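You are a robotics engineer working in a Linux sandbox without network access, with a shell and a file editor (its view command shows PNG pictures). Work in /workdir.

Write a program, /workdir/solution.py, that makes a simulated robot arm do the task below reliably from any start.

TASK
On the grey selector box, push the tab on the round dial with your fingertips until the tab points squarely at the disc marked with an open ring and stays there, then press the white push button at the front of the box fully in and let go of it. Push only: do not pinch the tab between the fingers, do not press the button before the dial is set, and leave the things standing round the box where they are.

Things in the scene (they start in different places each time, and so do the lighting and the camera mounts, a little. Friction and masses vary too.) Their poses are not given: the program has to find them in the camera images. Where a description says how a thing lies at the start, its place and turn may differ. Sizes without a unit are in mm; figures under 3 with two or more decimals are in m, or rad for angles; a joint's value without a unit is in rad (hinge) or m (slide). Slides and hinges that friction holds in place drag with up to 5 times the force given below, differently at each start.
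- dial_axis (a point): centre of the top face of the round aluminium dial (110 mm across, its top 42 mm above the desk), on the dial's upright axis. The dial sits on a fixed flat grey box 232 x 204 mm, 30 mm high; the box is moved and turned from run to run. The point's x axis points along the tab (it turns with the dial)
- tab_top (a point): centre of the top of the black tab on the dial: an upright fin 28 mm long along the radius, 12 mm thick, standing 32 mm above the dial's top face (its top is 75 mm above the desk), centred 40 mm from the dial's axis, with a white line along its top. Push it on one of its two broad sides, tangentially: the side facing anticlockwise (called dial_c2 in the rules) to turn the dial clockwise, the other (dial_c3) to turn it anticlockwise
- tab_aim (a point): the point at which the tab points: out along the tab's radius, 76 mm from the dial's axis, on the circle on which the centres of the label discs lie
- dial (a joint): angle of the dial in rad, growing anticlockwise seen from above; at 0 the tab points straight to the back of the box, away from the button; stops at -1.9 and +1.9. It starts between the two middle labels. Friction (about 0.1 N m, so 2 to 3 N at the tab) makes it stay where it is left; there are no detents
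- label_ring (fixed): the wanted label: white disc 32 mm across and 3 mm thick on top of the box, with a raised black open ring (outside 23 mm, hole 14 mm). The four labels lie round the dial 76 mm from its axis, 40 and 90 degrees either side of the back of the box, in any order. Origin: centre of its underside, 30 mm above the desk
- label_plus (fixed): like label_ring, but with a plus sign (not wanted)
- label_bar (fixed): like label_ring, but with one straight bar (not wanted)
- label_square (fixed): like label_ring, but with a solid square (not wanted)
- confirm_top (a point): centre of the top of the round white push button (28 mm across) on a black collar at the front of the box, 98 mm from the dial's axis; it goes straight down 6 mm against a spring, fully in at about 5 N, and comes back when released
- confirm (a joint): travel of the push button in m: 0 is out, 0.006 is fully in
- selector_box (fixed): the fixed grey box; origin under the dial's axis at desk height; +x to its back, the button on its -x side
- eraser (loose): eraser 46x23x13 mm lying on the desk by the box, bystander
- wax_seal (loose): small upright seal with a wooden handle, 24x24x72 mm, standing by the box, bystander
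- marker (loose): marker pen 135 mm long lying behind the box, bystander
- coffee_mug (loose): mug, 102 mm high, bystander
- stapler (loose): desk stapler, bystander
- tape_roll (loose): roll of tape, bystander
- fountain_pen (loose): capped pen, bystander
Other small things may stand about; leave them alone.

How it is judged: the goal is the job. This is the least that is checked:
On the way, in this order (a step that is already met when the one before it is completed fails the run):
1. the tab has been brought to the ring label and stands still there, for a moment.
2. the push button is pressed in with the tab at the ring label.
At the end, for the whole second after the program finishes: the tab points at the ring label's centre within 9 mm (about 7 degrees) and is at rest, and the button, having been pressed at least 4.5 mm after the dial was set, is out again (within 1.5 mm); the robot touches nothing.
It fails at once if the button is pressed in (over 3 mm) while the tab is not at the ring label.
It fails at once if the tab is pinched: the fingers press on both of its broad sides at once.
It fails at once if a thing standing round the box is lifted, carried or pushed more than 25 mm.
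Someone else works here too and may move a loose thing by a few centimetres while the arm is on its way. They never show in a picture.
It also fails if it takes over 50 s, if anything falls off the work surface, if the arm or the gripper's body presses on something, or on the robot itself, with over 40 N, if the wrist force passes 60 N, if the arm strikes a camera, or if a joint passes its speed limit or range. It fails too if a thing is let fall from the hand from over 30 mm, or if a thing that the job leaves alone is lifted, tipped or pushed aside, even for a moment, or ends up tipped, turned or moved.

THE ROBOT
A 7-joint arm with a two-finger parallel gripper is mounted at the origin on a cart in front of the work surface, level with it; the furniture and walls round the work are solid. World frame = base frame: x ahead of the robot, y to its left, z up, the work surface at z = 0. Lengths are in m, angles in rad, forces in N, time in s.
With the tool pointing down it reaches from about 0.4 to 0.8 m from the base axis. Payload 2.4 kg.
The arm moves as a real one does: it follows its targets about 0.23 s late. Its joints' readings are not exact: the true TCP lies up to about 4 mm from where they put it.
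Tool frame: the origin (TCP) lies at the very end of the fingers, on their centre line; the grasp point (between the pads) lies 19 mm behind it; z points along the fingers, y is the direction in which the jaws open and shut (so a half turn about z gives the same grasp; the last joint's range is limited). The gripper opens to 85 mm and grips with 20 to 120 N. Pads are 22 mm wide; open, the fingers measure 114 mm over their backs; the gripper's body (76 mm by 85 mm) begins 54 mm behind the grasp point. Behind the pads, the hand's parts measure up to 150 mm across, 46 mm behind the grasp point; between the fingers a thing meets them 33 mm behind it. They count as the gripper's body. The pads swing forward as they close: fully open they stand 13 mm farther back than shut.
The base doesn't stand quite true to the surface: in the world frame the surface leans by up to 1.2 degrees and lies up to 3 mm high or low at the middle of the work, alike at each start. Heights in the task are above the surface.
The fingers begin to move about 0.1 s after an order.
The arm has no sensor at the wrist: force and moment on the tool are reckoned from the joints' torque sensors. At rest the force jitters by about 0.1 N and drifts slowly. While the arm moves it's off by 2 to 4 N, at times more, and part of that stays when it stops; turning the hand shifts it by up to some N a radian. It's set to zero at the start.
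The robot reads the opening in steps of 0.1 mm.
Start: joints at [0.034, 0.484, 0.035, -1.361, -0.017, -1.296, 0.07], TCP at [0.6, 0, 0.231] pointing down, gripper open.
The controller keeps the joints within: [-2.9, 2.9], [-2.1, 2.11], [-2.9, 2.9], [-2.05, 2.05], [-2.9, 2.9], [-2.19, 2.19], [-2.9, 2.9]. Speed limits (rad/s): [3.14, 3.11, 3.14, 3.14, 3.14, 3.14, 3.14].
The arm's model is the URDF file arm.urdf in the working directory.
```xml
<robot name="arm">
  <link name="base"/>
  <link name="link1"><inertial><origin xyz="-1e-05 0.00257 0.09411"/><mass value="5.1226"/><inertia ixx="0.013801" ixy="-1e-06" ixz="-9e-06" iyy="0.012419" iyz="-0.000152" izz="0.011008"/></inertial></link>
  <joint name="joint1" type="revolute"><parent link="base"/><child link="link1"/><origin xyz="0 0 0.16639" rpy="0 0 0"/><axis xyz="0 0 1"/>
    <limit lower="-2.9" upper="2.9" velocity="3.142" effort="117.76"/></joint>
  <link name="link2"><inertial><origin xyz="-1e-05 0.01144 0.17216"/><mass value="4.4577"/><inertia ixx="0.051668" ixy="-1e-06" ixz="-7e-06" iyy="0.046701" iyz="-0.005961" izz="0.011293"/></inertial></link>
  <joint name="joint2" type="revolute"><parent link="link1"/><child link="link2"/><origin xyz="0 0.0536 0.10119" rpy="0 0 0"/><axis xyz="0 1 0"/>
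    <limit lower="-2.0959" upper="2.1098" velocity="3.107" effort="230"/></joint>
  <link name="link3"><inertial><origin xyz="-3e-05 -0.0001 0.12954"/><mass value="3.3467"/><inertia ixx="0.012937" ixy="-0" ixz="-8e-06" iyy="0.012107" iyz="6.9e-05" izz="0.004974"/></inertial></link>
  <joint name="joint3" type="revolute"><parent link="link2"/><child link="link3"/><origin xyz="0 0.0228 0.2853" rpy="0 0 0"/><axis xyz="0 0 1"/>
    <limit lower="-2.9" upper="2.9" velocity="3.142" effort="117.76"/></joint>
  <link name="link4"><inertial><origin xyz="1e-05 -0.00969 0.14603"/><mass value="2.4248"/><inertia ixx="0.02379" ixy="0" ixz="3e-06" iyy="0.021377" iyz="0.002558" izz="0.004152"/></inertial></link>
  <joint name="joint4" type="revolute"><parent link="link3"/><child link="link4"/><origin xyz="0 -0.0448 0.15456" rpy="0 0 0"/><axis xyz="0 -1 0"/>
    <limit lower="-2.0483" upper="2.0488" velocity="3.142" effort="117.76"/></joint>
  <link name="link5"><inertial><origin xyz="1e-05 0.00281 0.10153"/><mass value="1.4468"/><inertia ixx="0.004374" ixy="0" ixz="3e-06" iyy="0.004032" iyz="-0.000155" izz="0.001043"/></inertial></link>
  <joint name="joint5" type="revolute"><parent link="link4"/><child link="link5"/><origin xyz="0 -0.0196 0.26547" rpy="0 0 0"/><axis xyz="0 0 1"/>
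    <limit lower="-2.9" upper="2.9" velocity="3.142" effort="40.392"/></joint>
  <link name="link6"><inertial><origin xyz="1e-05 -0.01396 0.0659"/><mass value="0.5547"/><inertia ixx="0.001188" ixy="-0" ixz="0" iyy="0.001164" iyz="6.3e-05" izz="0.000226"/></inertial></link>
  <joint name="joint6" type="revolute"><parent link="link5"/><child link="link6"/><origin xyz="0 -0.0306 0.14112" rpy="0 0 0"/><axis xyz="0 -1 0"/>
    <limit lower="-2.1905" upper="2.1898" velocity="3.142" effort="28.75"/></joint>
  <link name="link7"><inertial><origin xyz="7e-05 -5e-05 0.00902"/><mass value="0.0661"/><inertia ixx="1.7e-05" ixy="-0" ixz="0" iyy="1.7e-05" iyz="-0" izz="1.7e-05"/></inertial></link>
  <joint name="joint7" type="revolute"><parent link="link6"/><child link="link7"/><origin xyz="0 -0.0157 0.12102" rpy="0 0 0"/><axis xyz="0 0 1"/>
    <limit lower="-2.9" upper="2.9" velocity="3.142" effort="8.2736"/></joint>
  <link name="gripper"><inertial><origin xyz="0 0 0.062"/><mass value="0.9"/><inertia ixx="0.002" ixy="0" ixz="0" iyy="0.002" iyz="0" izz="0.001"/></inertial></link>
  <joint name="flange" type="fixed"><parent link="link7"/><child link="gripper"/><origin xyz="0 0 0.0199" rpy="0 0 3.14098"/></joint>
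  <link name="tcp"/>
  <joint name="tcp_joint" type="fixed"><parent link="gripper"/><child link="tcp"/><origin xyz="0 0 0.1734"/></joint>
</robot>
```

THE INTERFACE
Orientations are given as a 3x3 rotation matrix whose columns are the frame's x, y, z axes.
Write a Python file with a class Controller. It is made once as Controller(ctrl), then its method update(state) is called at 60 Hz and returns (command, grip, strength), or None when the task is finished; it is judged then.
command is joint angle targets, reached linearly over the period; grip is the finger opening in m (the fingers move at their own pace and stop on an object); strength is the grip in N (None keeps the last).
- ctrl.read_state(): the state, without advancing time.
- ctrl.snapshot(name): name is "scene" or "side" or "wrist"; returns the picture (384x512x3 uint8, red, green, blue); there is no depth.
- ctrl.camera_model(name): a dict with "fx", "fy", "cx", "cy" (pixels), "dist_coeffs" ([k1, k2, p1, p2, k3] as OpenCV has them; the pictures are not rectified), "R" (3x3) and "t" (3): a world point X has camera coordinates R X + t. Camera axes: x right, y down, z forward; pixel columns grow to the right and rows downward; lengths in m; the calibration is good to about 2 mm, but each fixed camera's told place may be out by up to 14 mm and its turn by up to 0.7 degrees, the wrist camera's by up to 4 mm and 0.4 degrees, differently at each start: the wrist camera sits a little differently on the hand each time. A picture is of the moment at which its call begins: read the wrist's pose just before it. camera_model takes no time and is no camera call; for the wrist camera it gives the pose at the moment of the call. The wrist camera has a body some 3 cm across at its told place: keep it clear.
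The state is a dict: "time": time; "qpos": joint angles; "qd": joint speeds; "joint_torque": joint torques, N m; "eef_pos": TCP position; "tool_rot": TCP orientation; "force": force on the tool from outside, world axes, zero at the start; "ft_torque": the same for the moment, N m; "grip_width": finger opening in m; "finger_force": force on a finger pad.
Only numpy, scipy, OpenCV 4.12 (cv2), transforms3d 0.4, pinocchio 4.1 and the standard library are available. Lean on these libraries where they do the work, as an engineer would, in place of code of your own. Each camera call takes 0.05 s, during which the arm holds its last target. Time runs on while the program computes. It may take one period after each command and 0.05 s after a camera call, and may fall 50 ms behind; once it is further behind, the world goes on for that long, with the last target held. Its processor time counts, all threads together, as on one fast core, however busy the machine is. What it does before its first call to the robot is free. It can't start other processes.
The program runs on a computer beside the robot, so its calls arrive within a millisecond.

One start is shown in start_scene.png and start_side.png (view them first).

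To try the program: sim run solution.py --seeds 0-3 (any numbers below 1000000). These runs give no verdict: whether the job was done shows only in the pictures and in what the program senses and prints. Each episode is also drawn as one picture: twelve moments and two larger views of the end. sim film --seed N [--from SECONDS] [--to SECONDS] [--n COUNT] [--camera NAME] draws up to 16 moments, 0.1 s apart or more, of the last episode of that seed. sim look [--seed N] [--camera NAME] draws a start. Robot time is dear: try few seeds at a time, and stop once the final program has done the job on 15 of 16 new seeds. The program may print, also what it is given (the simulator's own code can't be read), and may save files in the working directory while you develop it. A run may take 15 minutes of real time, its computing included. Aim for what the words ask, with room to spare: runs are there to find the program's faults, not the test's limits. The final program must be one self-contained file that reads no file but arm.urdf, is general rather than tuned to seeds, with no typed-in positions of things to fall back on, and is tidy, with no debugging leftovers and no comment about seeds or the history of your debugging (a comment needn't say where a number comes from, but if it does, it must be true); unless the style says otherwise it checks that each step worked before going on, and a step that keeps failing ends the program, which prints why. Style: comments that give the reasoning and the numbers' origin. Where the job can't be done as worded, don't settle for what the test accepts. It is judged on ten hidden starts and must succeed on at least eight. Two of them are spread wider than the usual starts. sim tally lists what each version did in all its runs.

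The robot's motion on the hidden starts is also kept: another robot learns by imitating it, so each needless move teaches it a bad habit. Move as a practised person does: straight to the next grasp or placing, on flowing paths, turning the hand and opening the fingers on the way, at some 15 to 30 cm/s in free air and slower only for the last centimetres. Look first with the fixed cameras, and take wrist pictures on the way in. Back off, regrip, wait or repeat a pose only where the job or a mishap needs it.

View /workdir/start_scene.png

View /workdir/start_side.png

```bash
cd /workdir; ls -la; sim --help; sim run --help; sim look --help; sim film --help; nproc; python -V
```

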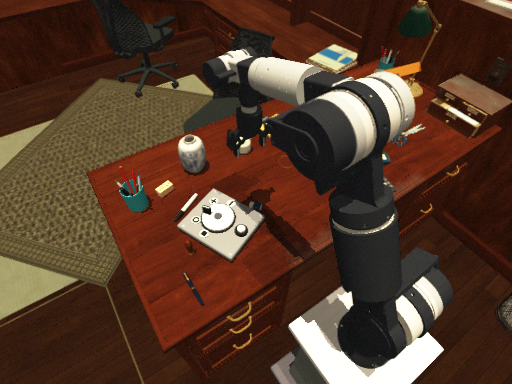

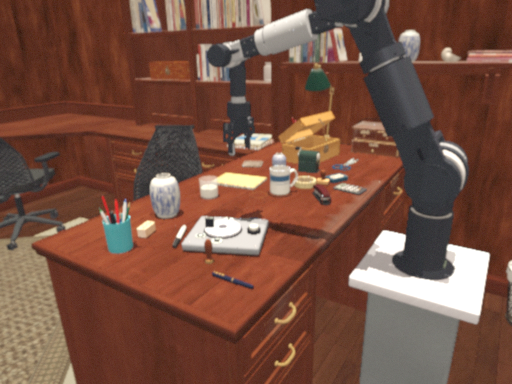

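```text
total 668
drwxr-xr-x  3 agent agent   4096 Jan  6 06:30 .
drwxr-xr-x 23 root  root    4096 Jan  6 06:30 ..
-rw-r--r--  1 agent agent   3470 Jan  1  1970 arm.urdf
drwxr-xr-x  2 agent agent   4096 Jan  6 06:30 pics
-rw-r--r--  1 agent agent 347486 Jan  1  1970 start_scene.png
-rw-r--r--  1 agent agent 318924 Jan  1  1970 start_side.png
usage: sim [-h] {run,look,film,tally} ...

positional arguments:
  {run,look,film,tally}

options:
  -h, --help            show this help message and exit
usage: sim run [-h] [--seeds SEEDS] [--film] program

positional arguments:
  program

options:
  -h, --help     show this help message and exit
  --seeds SEEDS
  --film
usage: sim look [-h] [--seed SEED] [--camera CAMERA]

options:
  -h, --help       show this help message and exit
  --seed SEED
  --camera CAMERA
usage: sim film [-h] [--seed SEED] [--from START] [--to STOP] [--n N]
                [--camera CAMERA]

options:
  -h, --help       show this help message and exit
  --seed SEED
  --from START
  --to STOP
  --n N
  --camera CAMERA
4
Python 3.13.15
```

```bash
cd /workdir; for s in 0 1; do for c in scene side wrist; do sim look --seed $s --camera $c; done; done; ls -la pics; sim tally
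```

```text
picture: /workdir/pics/look_1.png
picture: /workdir/pics/look_2.png
picture: /workdir/pics/look_3.png
picture: /workdir/pics/look_4.png
picture: /workdir/pics/look_5.png
picture: /workdir/pics/look_6.png
total 1896
drwxr-xr-x 2 agent agent   4096 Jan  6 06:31 .
drwxr-xr-x 3 agent agent   4096 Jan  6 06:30 ..
-rw-r--r-- 1 agent agent 334835 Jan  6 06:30 look_1.png
-rw-r--r-- 1 agent agent 310679 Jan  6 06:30 look_2.png
-rw-r--r-- 1 agent agent 315845 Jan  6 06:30 look_3.png
-rw-r--r-- 1 agent agent 347561 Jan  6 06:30 look_4.png
-rw-r--r-- 1 agent agent 310327 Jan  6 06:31 look_5.png
-rw-r--r-- 1 agent agent 306821 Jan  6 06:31 look_6.png
no runs yet
```

```bash
cd /workdir; mkdir -p dev; cat > dev/mont.py <<'E'
import cv2,sys,numpy as np
out=sys.argv[1]; n=int(sys.argv[2]); ims=[cv2.imread(f) for f in sys.argv[3:]]
while len(ims)%n: ims.append(np.zeros_like(ims[0]))
cv2.imwrite(out,np.vstack([np.hstack(ims[i:i+n]) for i in range(0,len(ims),n)]))
E
python dev/mont.py dev/m.png 3 pics/look_[1-6].png
```

View /workdir/dev/m.png

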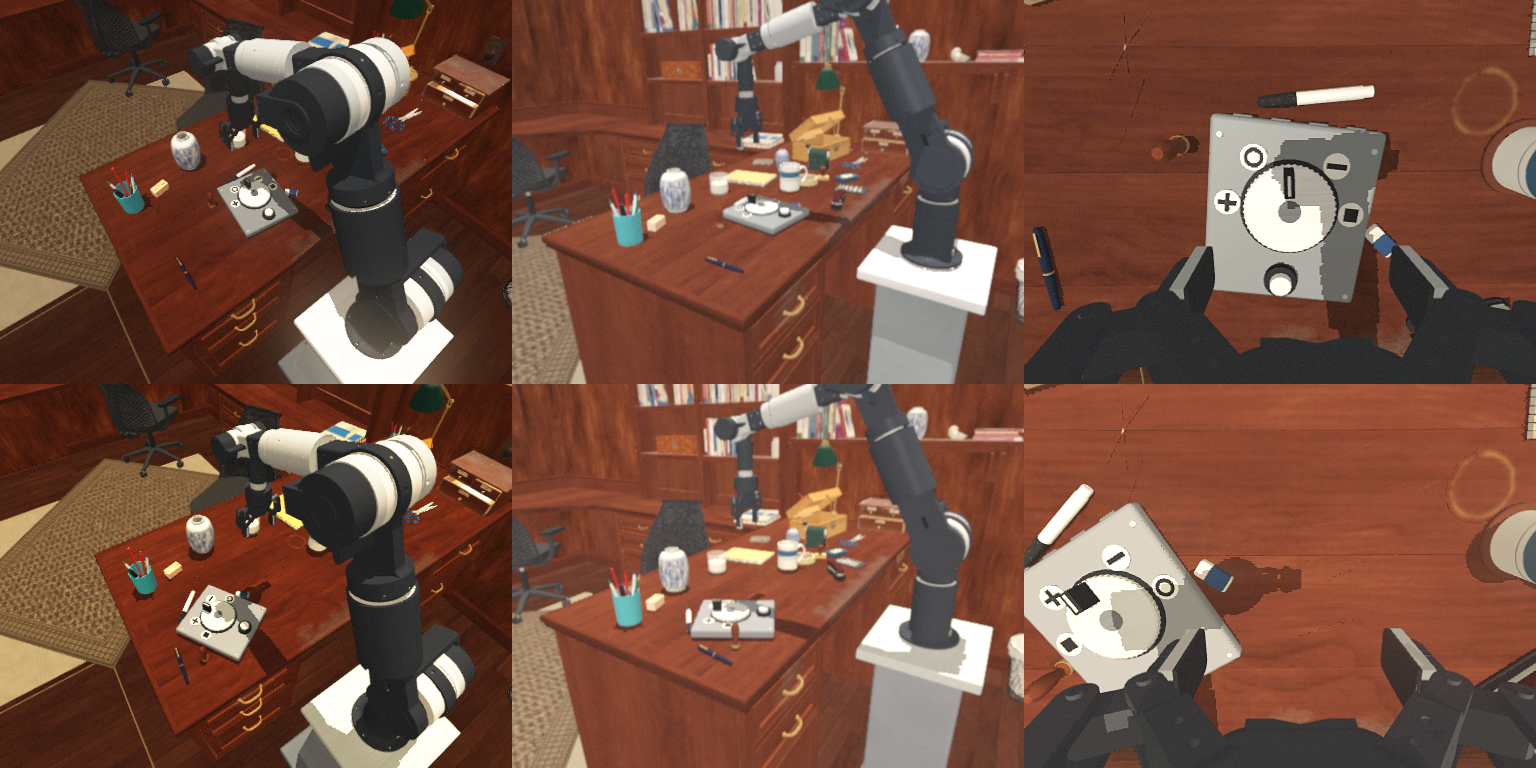

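```bash
cd /workdir; mkdir -p dev/look; for s in $(seq 0 23); do for c in scene wrist; do f=$(sim look --seed $s --camera $c | cut -d' ' -f2); mv $f dev/look/${c}_$s.png; done; done; python dev/mont.py dev/m.png 4 $(for s in $(seq 2 13); do echo dev/look/wrist_$s.png; done); python dev/mont.py dev/m2.png 4 $(for s in $(seq 2 13); do echo dev/look/scene_$s.png; done)
```

View /workdir/dev/m.png

View /workdir/dev/m2.png

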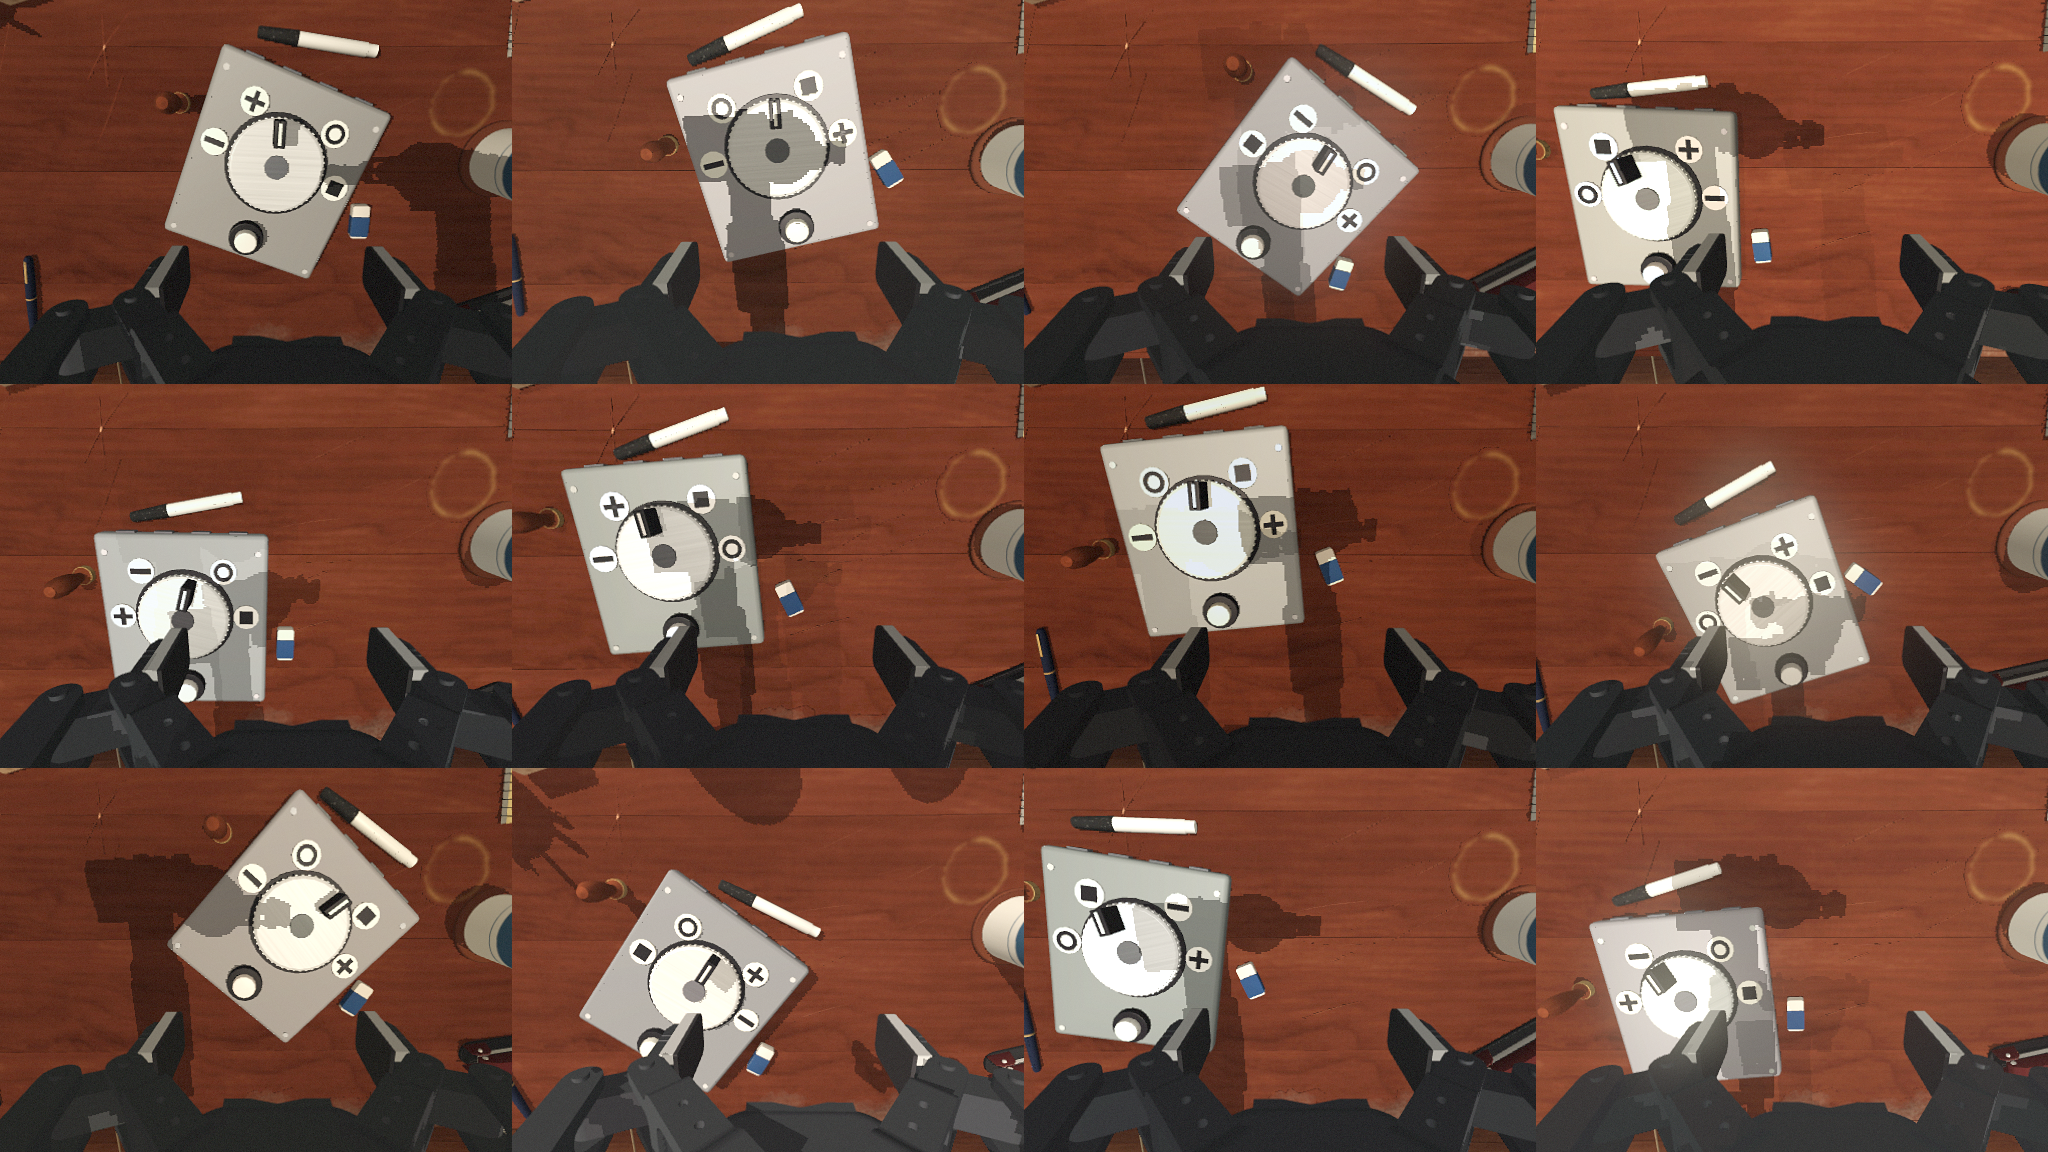

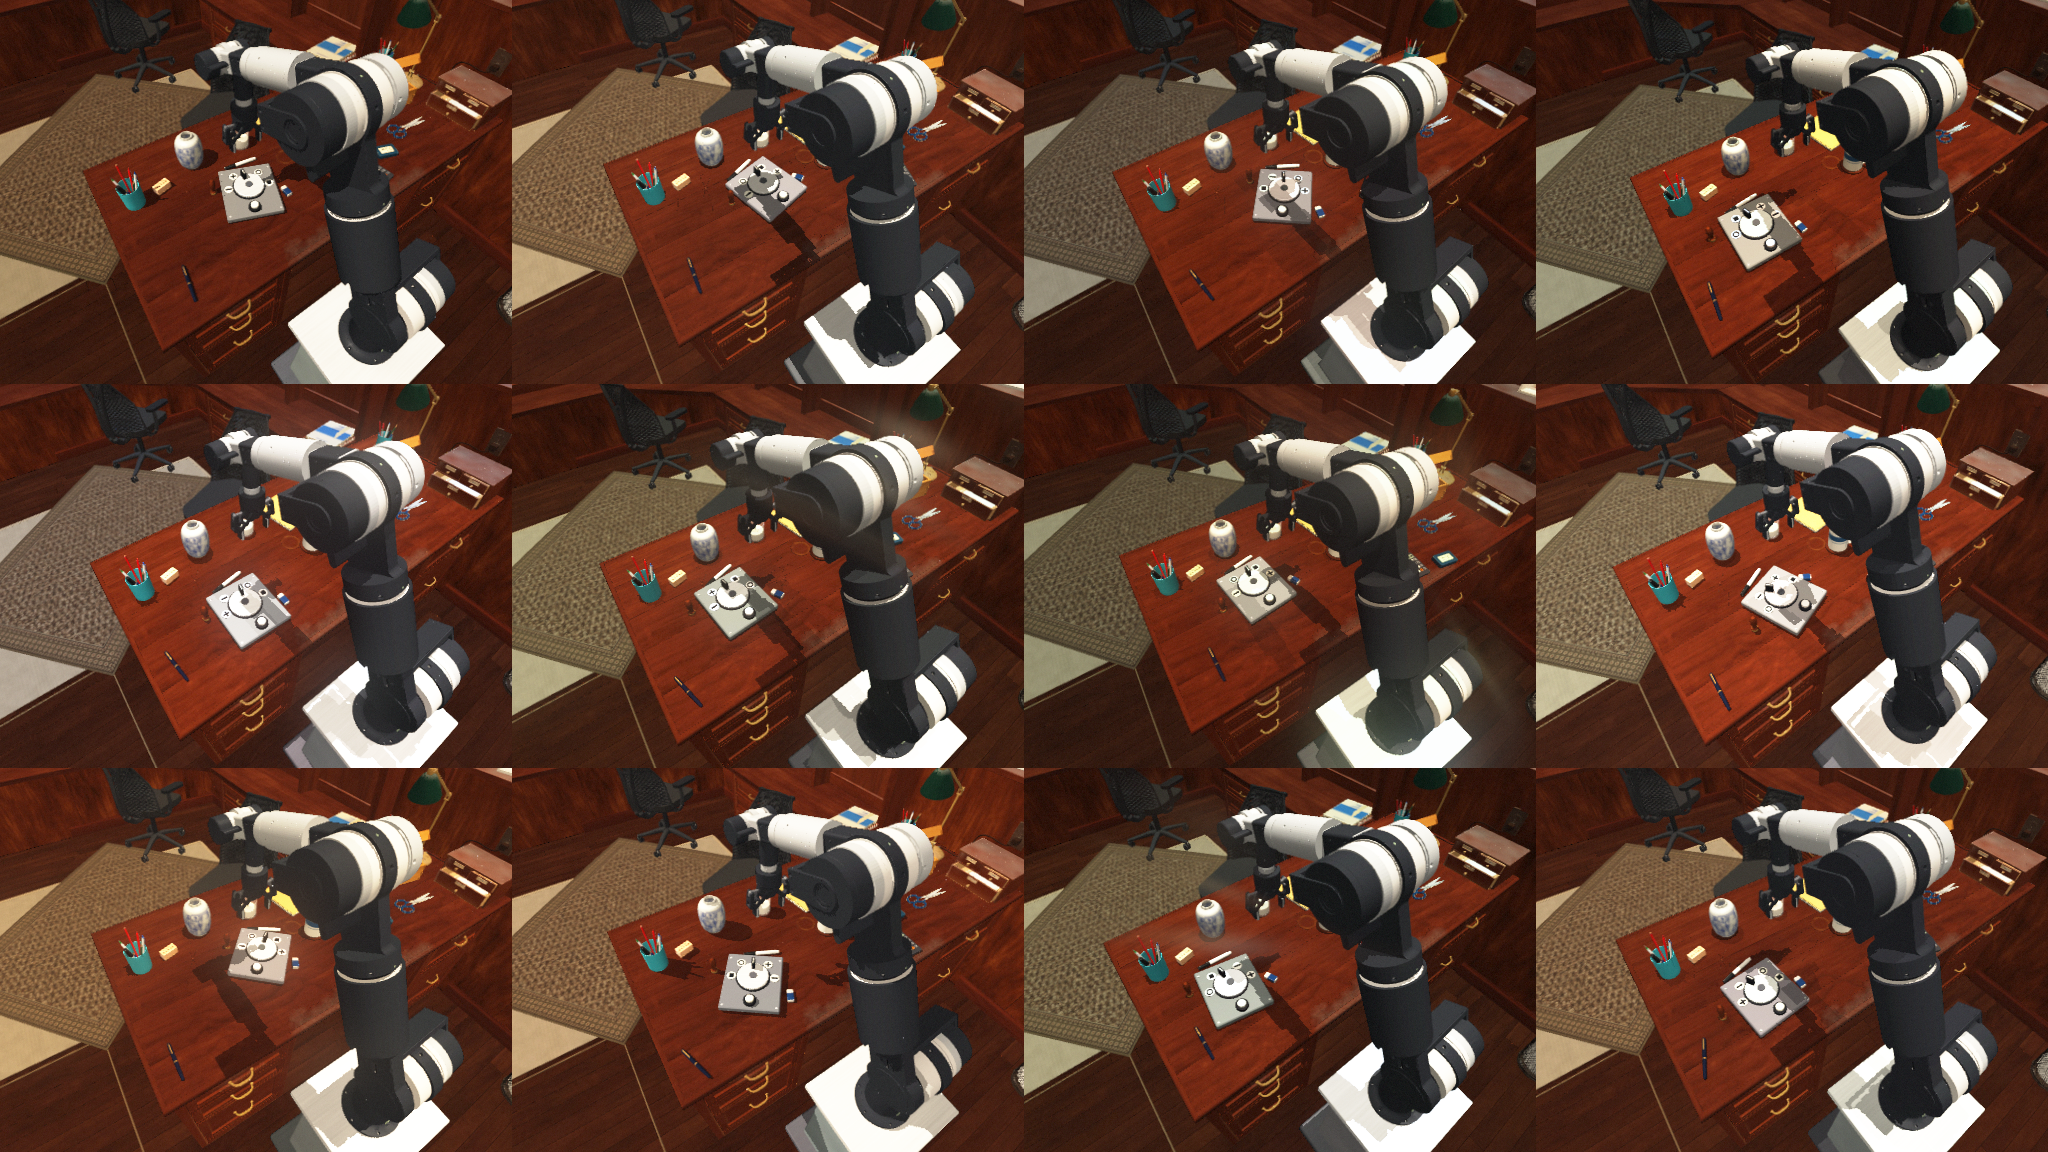

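```bash
cd /workdir; mkdir -p dev/cap; cat > dev/cap0.py <<'E'
import numpy as np, pickle, time, os
np.set_printoptions(precision=4,suppress=True)
class Controller:
    def __init__(s,ctrl):
        s.c=ctrl; s.d={}; st=ctrl.read_state(); s.q=np.array(st['qpos']); s.d['st']=st
        for n in ('scene','side','wrist'):
            m=ctrl.camera_model(n); s.d[n]=(m,ctrl.snapshot(n))
        s.w=[]
    def update(s,st):
        s.w.append((st['time'],st['grip_width'],st['finger_force']))
        if st['time']<1.3: return s.q,0.0,40
        s.d['shut']=(s.c.camera_model('wrist'),s.c.snapshot('wrist')); s.d['w']=s.w; s.d['st2']=st
        k=len(os.listdir('/workdir/dev/cap'))
        pickle.dump(s.d,open(f'/workdir/dev/cap/{k}_{time.time_ns()%100000}.pk','wb'))
        return None
E
time sim run dev/cap0.py --seeds 0-1; ls dev/cap; python - <<'E'
import pickle,glob,numpy as np,cv2
np.set_printoptions(precision=4,suppress=True)
ims=[]
for f in sorted(glob.glob('/workdir/dev/cap/*.pk')):
    d=pickle.load(open(f,'rb')); print(d['st']); print(d['st2'])
    for n in ('scene','side','wrist'):
        m=d[n][0]; print(n,m, -np.array(m['R']).T@m['t'])
    R=np.array(d['st']['tool_rot']); print('cam in tool',R.T@(-np.array(m['R']).T@m['t']-d['st']['eef_pos']), R.T@np.array(m['R']).T)
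    print(np.array(d['w'])[::5])
    ims.append(cv2.resize(d['shut'][1][...,::-1],None,fx=2,fy=2,interpolation=cv2.INTER_CUBIC))
cv2.imwrite('/workdir/dev/m.png',np.hstack(ims))
E
```

View /workdir/dev/m.png

```text
seed 0: ran (2.72 s, 0.07 s of it while the program computed)
  peaks (forces smoothed over 0.04 s; joint_speed as a share of its limit): {'wrist_N': 0.07, 'joint_speed': 0.0}
seed 1: ran (2.65 s)
  peaks (forces smoothed over 0.04 s; joint_speed as a share of its limit): {'wrist_N': 0.06, 'joint_speed': 0.0}
seed 0 drawn, picture: /workdir/pics/film_2_0.png
seed 1 drawn, picture: /workdir/pics/film_2_1.png
2 run
0_76882.pk
1_94096.pk
{'time': 0.0, 'qpos': array([ 0.0337,  0.4845,  0.0354, -1.3619, -0.017 , -1.2965,  0.0701]), 'qd': array([-0.0023, -0.001 , -0.0021, -0.0001,  0.0015,  0.0037,  0.0002]), 'joint_torque': array([ -0.0347, -39.6495,  -1.5995,  14.1386,  -0.6147,  -0.0368,
         0.0103]), 'eef_pos': array([0.5996, 0.0001, 0.2309]), 'tool_rot': array([[ 1.    ,  0.0001, -0.001 ],
       [ 0.0001, -1.    ,  0.    ],
       [-0.001 , -0.    , -1.    ]]), 'force': array([0., 0., 0.]), 'ft_torque': array([-0.0015, -0.001 , -0.0022]), 'finger_force': 0.0, 'grip_width': 0.08540999999999999}
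{'time': 1.3, 'qpos': array([ 0.0337,  0.4845,  0.0354, -1.3619, -0.017 , -1.2965,  0.0701]), 'qd': array([-0.0007, -0.0019, -0.0018, -0.0018,  0.0008,  0.0002, -0.0002]), 'joint_torque': array([  0.0974, -39.4292,  -1.363 ,  13.3514,  -0.5278,  -0.057 ,
         0.0023]), 'eef_pos': array([0.5996, 0.0001, 0.2309]), 'tool_rot': array([[ 1.    ,  0.0001, -0.001 ],
       [ 0.0001, -1.    ,  0.    ],
       [-0.001 , -0.    , -1.    ]]), 'force': array([ 0.0793, -0.2499,  0.0386]), 'ft_torque': array([-0.0402, -0.0088, -0.0066]), 'finger_force': 0.0, 'grip_width': 0.0}
scene {'fx': 309.4892902476027, 'fy': 309.4892902476027, 'cx': 258.69737090915686, 'cy': 188.5930527094172, 'dist_coeffs': array([-0.0369,  0.    ,  0.    ,  0.    ,  0.    ]), 'R': array([[-0.6021, -0.7978, -0.0326],
       [-0.6095,  0.4856, -0.6267],
       [ 0.5158, -0.3575, -0.7786]]), 't': array([0.3083, 0.3727, 0.8422])} [-0.0216  0.366   0.8993]
side {'fx': 390.17615118699064, 'fy': 390.17615118699064, 'cx': 252.4586954535189, 'cy': 193.8212399085238, 'dist_coeffs': array([-0.0047,  0.    ,  0.    ,  0.    ,  0.    ]), 'R': array([[-0.8383, -0.5446, -0.0271],
       [-0.1677,  0.3049, -0.9375],
       [ 0.5188, -0.7814, -0.3469]]), 't': array([0.4548, 0.1489, 1.0643])} [-0.1459  1.0338  0.5211]
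wrist {'fx': 294.1997122032116, 'fy': 294.1997122032116, 'cx': 260.8096615110906, 'cy': 192.49813881103967, 'dist_coeffs': array([0.013, 0.   , 0.   , 0.   , 0.   ]), 'R': array([[-0.0002, -1.    , -0.0003],
       [-0.9606,  0.0001,  0.278 ],
       [-0.278 ,  0.0003, -0.9606]]), 't': array([0.0073, 0.5394, 0.5455])} [0.6698 0.007  0.3741]
cam in tool [ 0.07   -0.007  -0.1432] [[-0.0003 -0.9608 -0.2771]
 [ 1.     -0.0002 -0.0003]
 [ 0.0002 -0.2771  0.9608]]
[[0.15   0.0854 0.    ]
 [0.2333 0.0854 0.    ]
 [0.3167 0.0776 0.    ]
 [0.4    0.0663 0.    ]
 [0.4833 0.0541 0.    ]
 [0.5667 0.0413 0.    ]
 [0.65   0.0282 0.    ]
 [0.7333 0.0148 0.    ]
 [0.8167 0.0021 0.    ]
 [0.9    0.     0.    ]
 [0.9833 0.     0.    ]
 [1.0667 0.     0.    ]
 [1.15   0.     0.    ]
 [1.2333 0.     0.    ]]
{'time': 0.0, 'qpos': array([ 0.0337,  0.4845,  0.0354, -1.3619, -0.017 , -1.2965,  0.0701]), 'qd': array([-0.0019, -0.0001,  0.0024,  0.002 ,  0.0018,  0.0019,  0.0009]), 'joint_torque': array([ -0.0332, -39.6383,  -1.5941,  14.1519,  -0.6048,  -0.0325,
         0.0101]), 'eef_pos': array([0.5996, 0.0001, 0.2309]), 'tool_rot': array([[ 1.    ,  0.0001, -0.001 ],
       [ 0.0001, -1.    ,  0.    ],
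       [-0.001 , -0.    , -1.    ]]), 'force': array([0., 0., 0.]), 'ft_torque': array([ 0.0022, -0.0051,  0.0015]), 'finger_force': 0.0, 'grip_width': 0.08540999999999999}
{'time': 1.3, 'qpos': array([ 0.0337,  0.4845,  0.0354, -1.3619, -0.017 , -1.2965,  0.0701]), 'qd': array([ 0.0016,  0.0007,  0.0009,  0.002 , -0.0004, -0.0015, -0.002 ]), 'joint_torque': array([ -0.1494, -39.3848,  -1.6544,  13.3388,  -0.6008,  -0.029 ,
         0.0201]), 'eef_pos': array([0.5996, 0.0001, 0.2309]), 'tool_rot': array([[ 1.    ,  0.0001, -0.001 ],
       [ 0.0001, -1.    ,  0.    ],
       [-0.001 , -0.    , -1.    ]]), 'force': array([-0.0063,  0.131 ,  0.0394]), 'ft_torque': array([-0.0012,  0.0022,  0.0173]), 'finger_force': 0.0, 'grip_width': 0.0}
scene {'fx': 309.4892902476027, 'fy': 309.4892902476027, 'cx': 258.69737090915686, 'cy': 188.5930527094172, 'dist_coeffs': array([-0.0369,  0.    ,  0.    ,  0.    ,  0.    ]), 'R': array([[-0.5538, -0.8324, -0.02  ],
       [-0.6346,  0.4375, -0.6371],
       [ 0.539 , -0.3402, -0.7706]]), 't': array([0.3388, 0.3996, 0.822 ])} [-0.0019  0.3868  0.8947]
side {'fx': 390.17615118699064, 'fy': 390.17615118699064, 'cx': 252.4586954535189, 'cy': 193.8212399085238, 'dist_coeffs': array([-0.0047,  0.    ,  0.    ,  0.    ,  0.    ]), 'R': array([[-0.8493, -0.5275, -0.0195],
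       [-0.1763,  0.3183, -0.9315],
       [ 0.4976, -0.7877, -0.3633]]), 't': array([0.449 , 0.1552, 1.0797])} [-0.1285  1.0379  0.5456]
wrist {'fx': 294.1997122032116, 'fy': 294.1997122032116, 'cx': 260.8096615110906, 'cy': 192.49813881103967, 'dist_coeffs': array([0.013, 0.   , 0.   , 0.   , 0.   ]), 'R': array([[-0.0002, -1.    , -0.0003],
       [-0.9606,  0.0001,  0.278 ],
       [-0.278 ,  0.0003, -0.9606]]), 't': array([0.0073, 0.5394, 0.5455])} [0.6698 0.007  0.3741]
cam in tool [ 0.07   -0.007  -0.1432] [[-0.0003 -0.9608 -0.2771]
 [ 1.     -0.0002 -0.0003]
 [ 0.0002 -0.2771  0.9608]]
[[0.15   0.0854 0.    ]
 [0.2333 0.0854 0.    ]
 [0.3167 0.0776 0.    ]
 [0.4    0.0663 0.    ]
 [0.4833 0.0541 0.    ]
 [0.5667 0.0413 0.    ]
 [0.65   0.0282 0.    ]
 [0.7333 0.0148 0.    ]
 [0.8167 0.0021 0.    ]
 [0.9    0.     0.    ]
 [0.9833 0.     0.    ]
 [1.0667 0.     0.    ]
 [1.15   0.     0.    ]
 [1.2333 0.     0.    ]]

real	0m42.744s
user	0m0.042s
sys	0m0.013s
```

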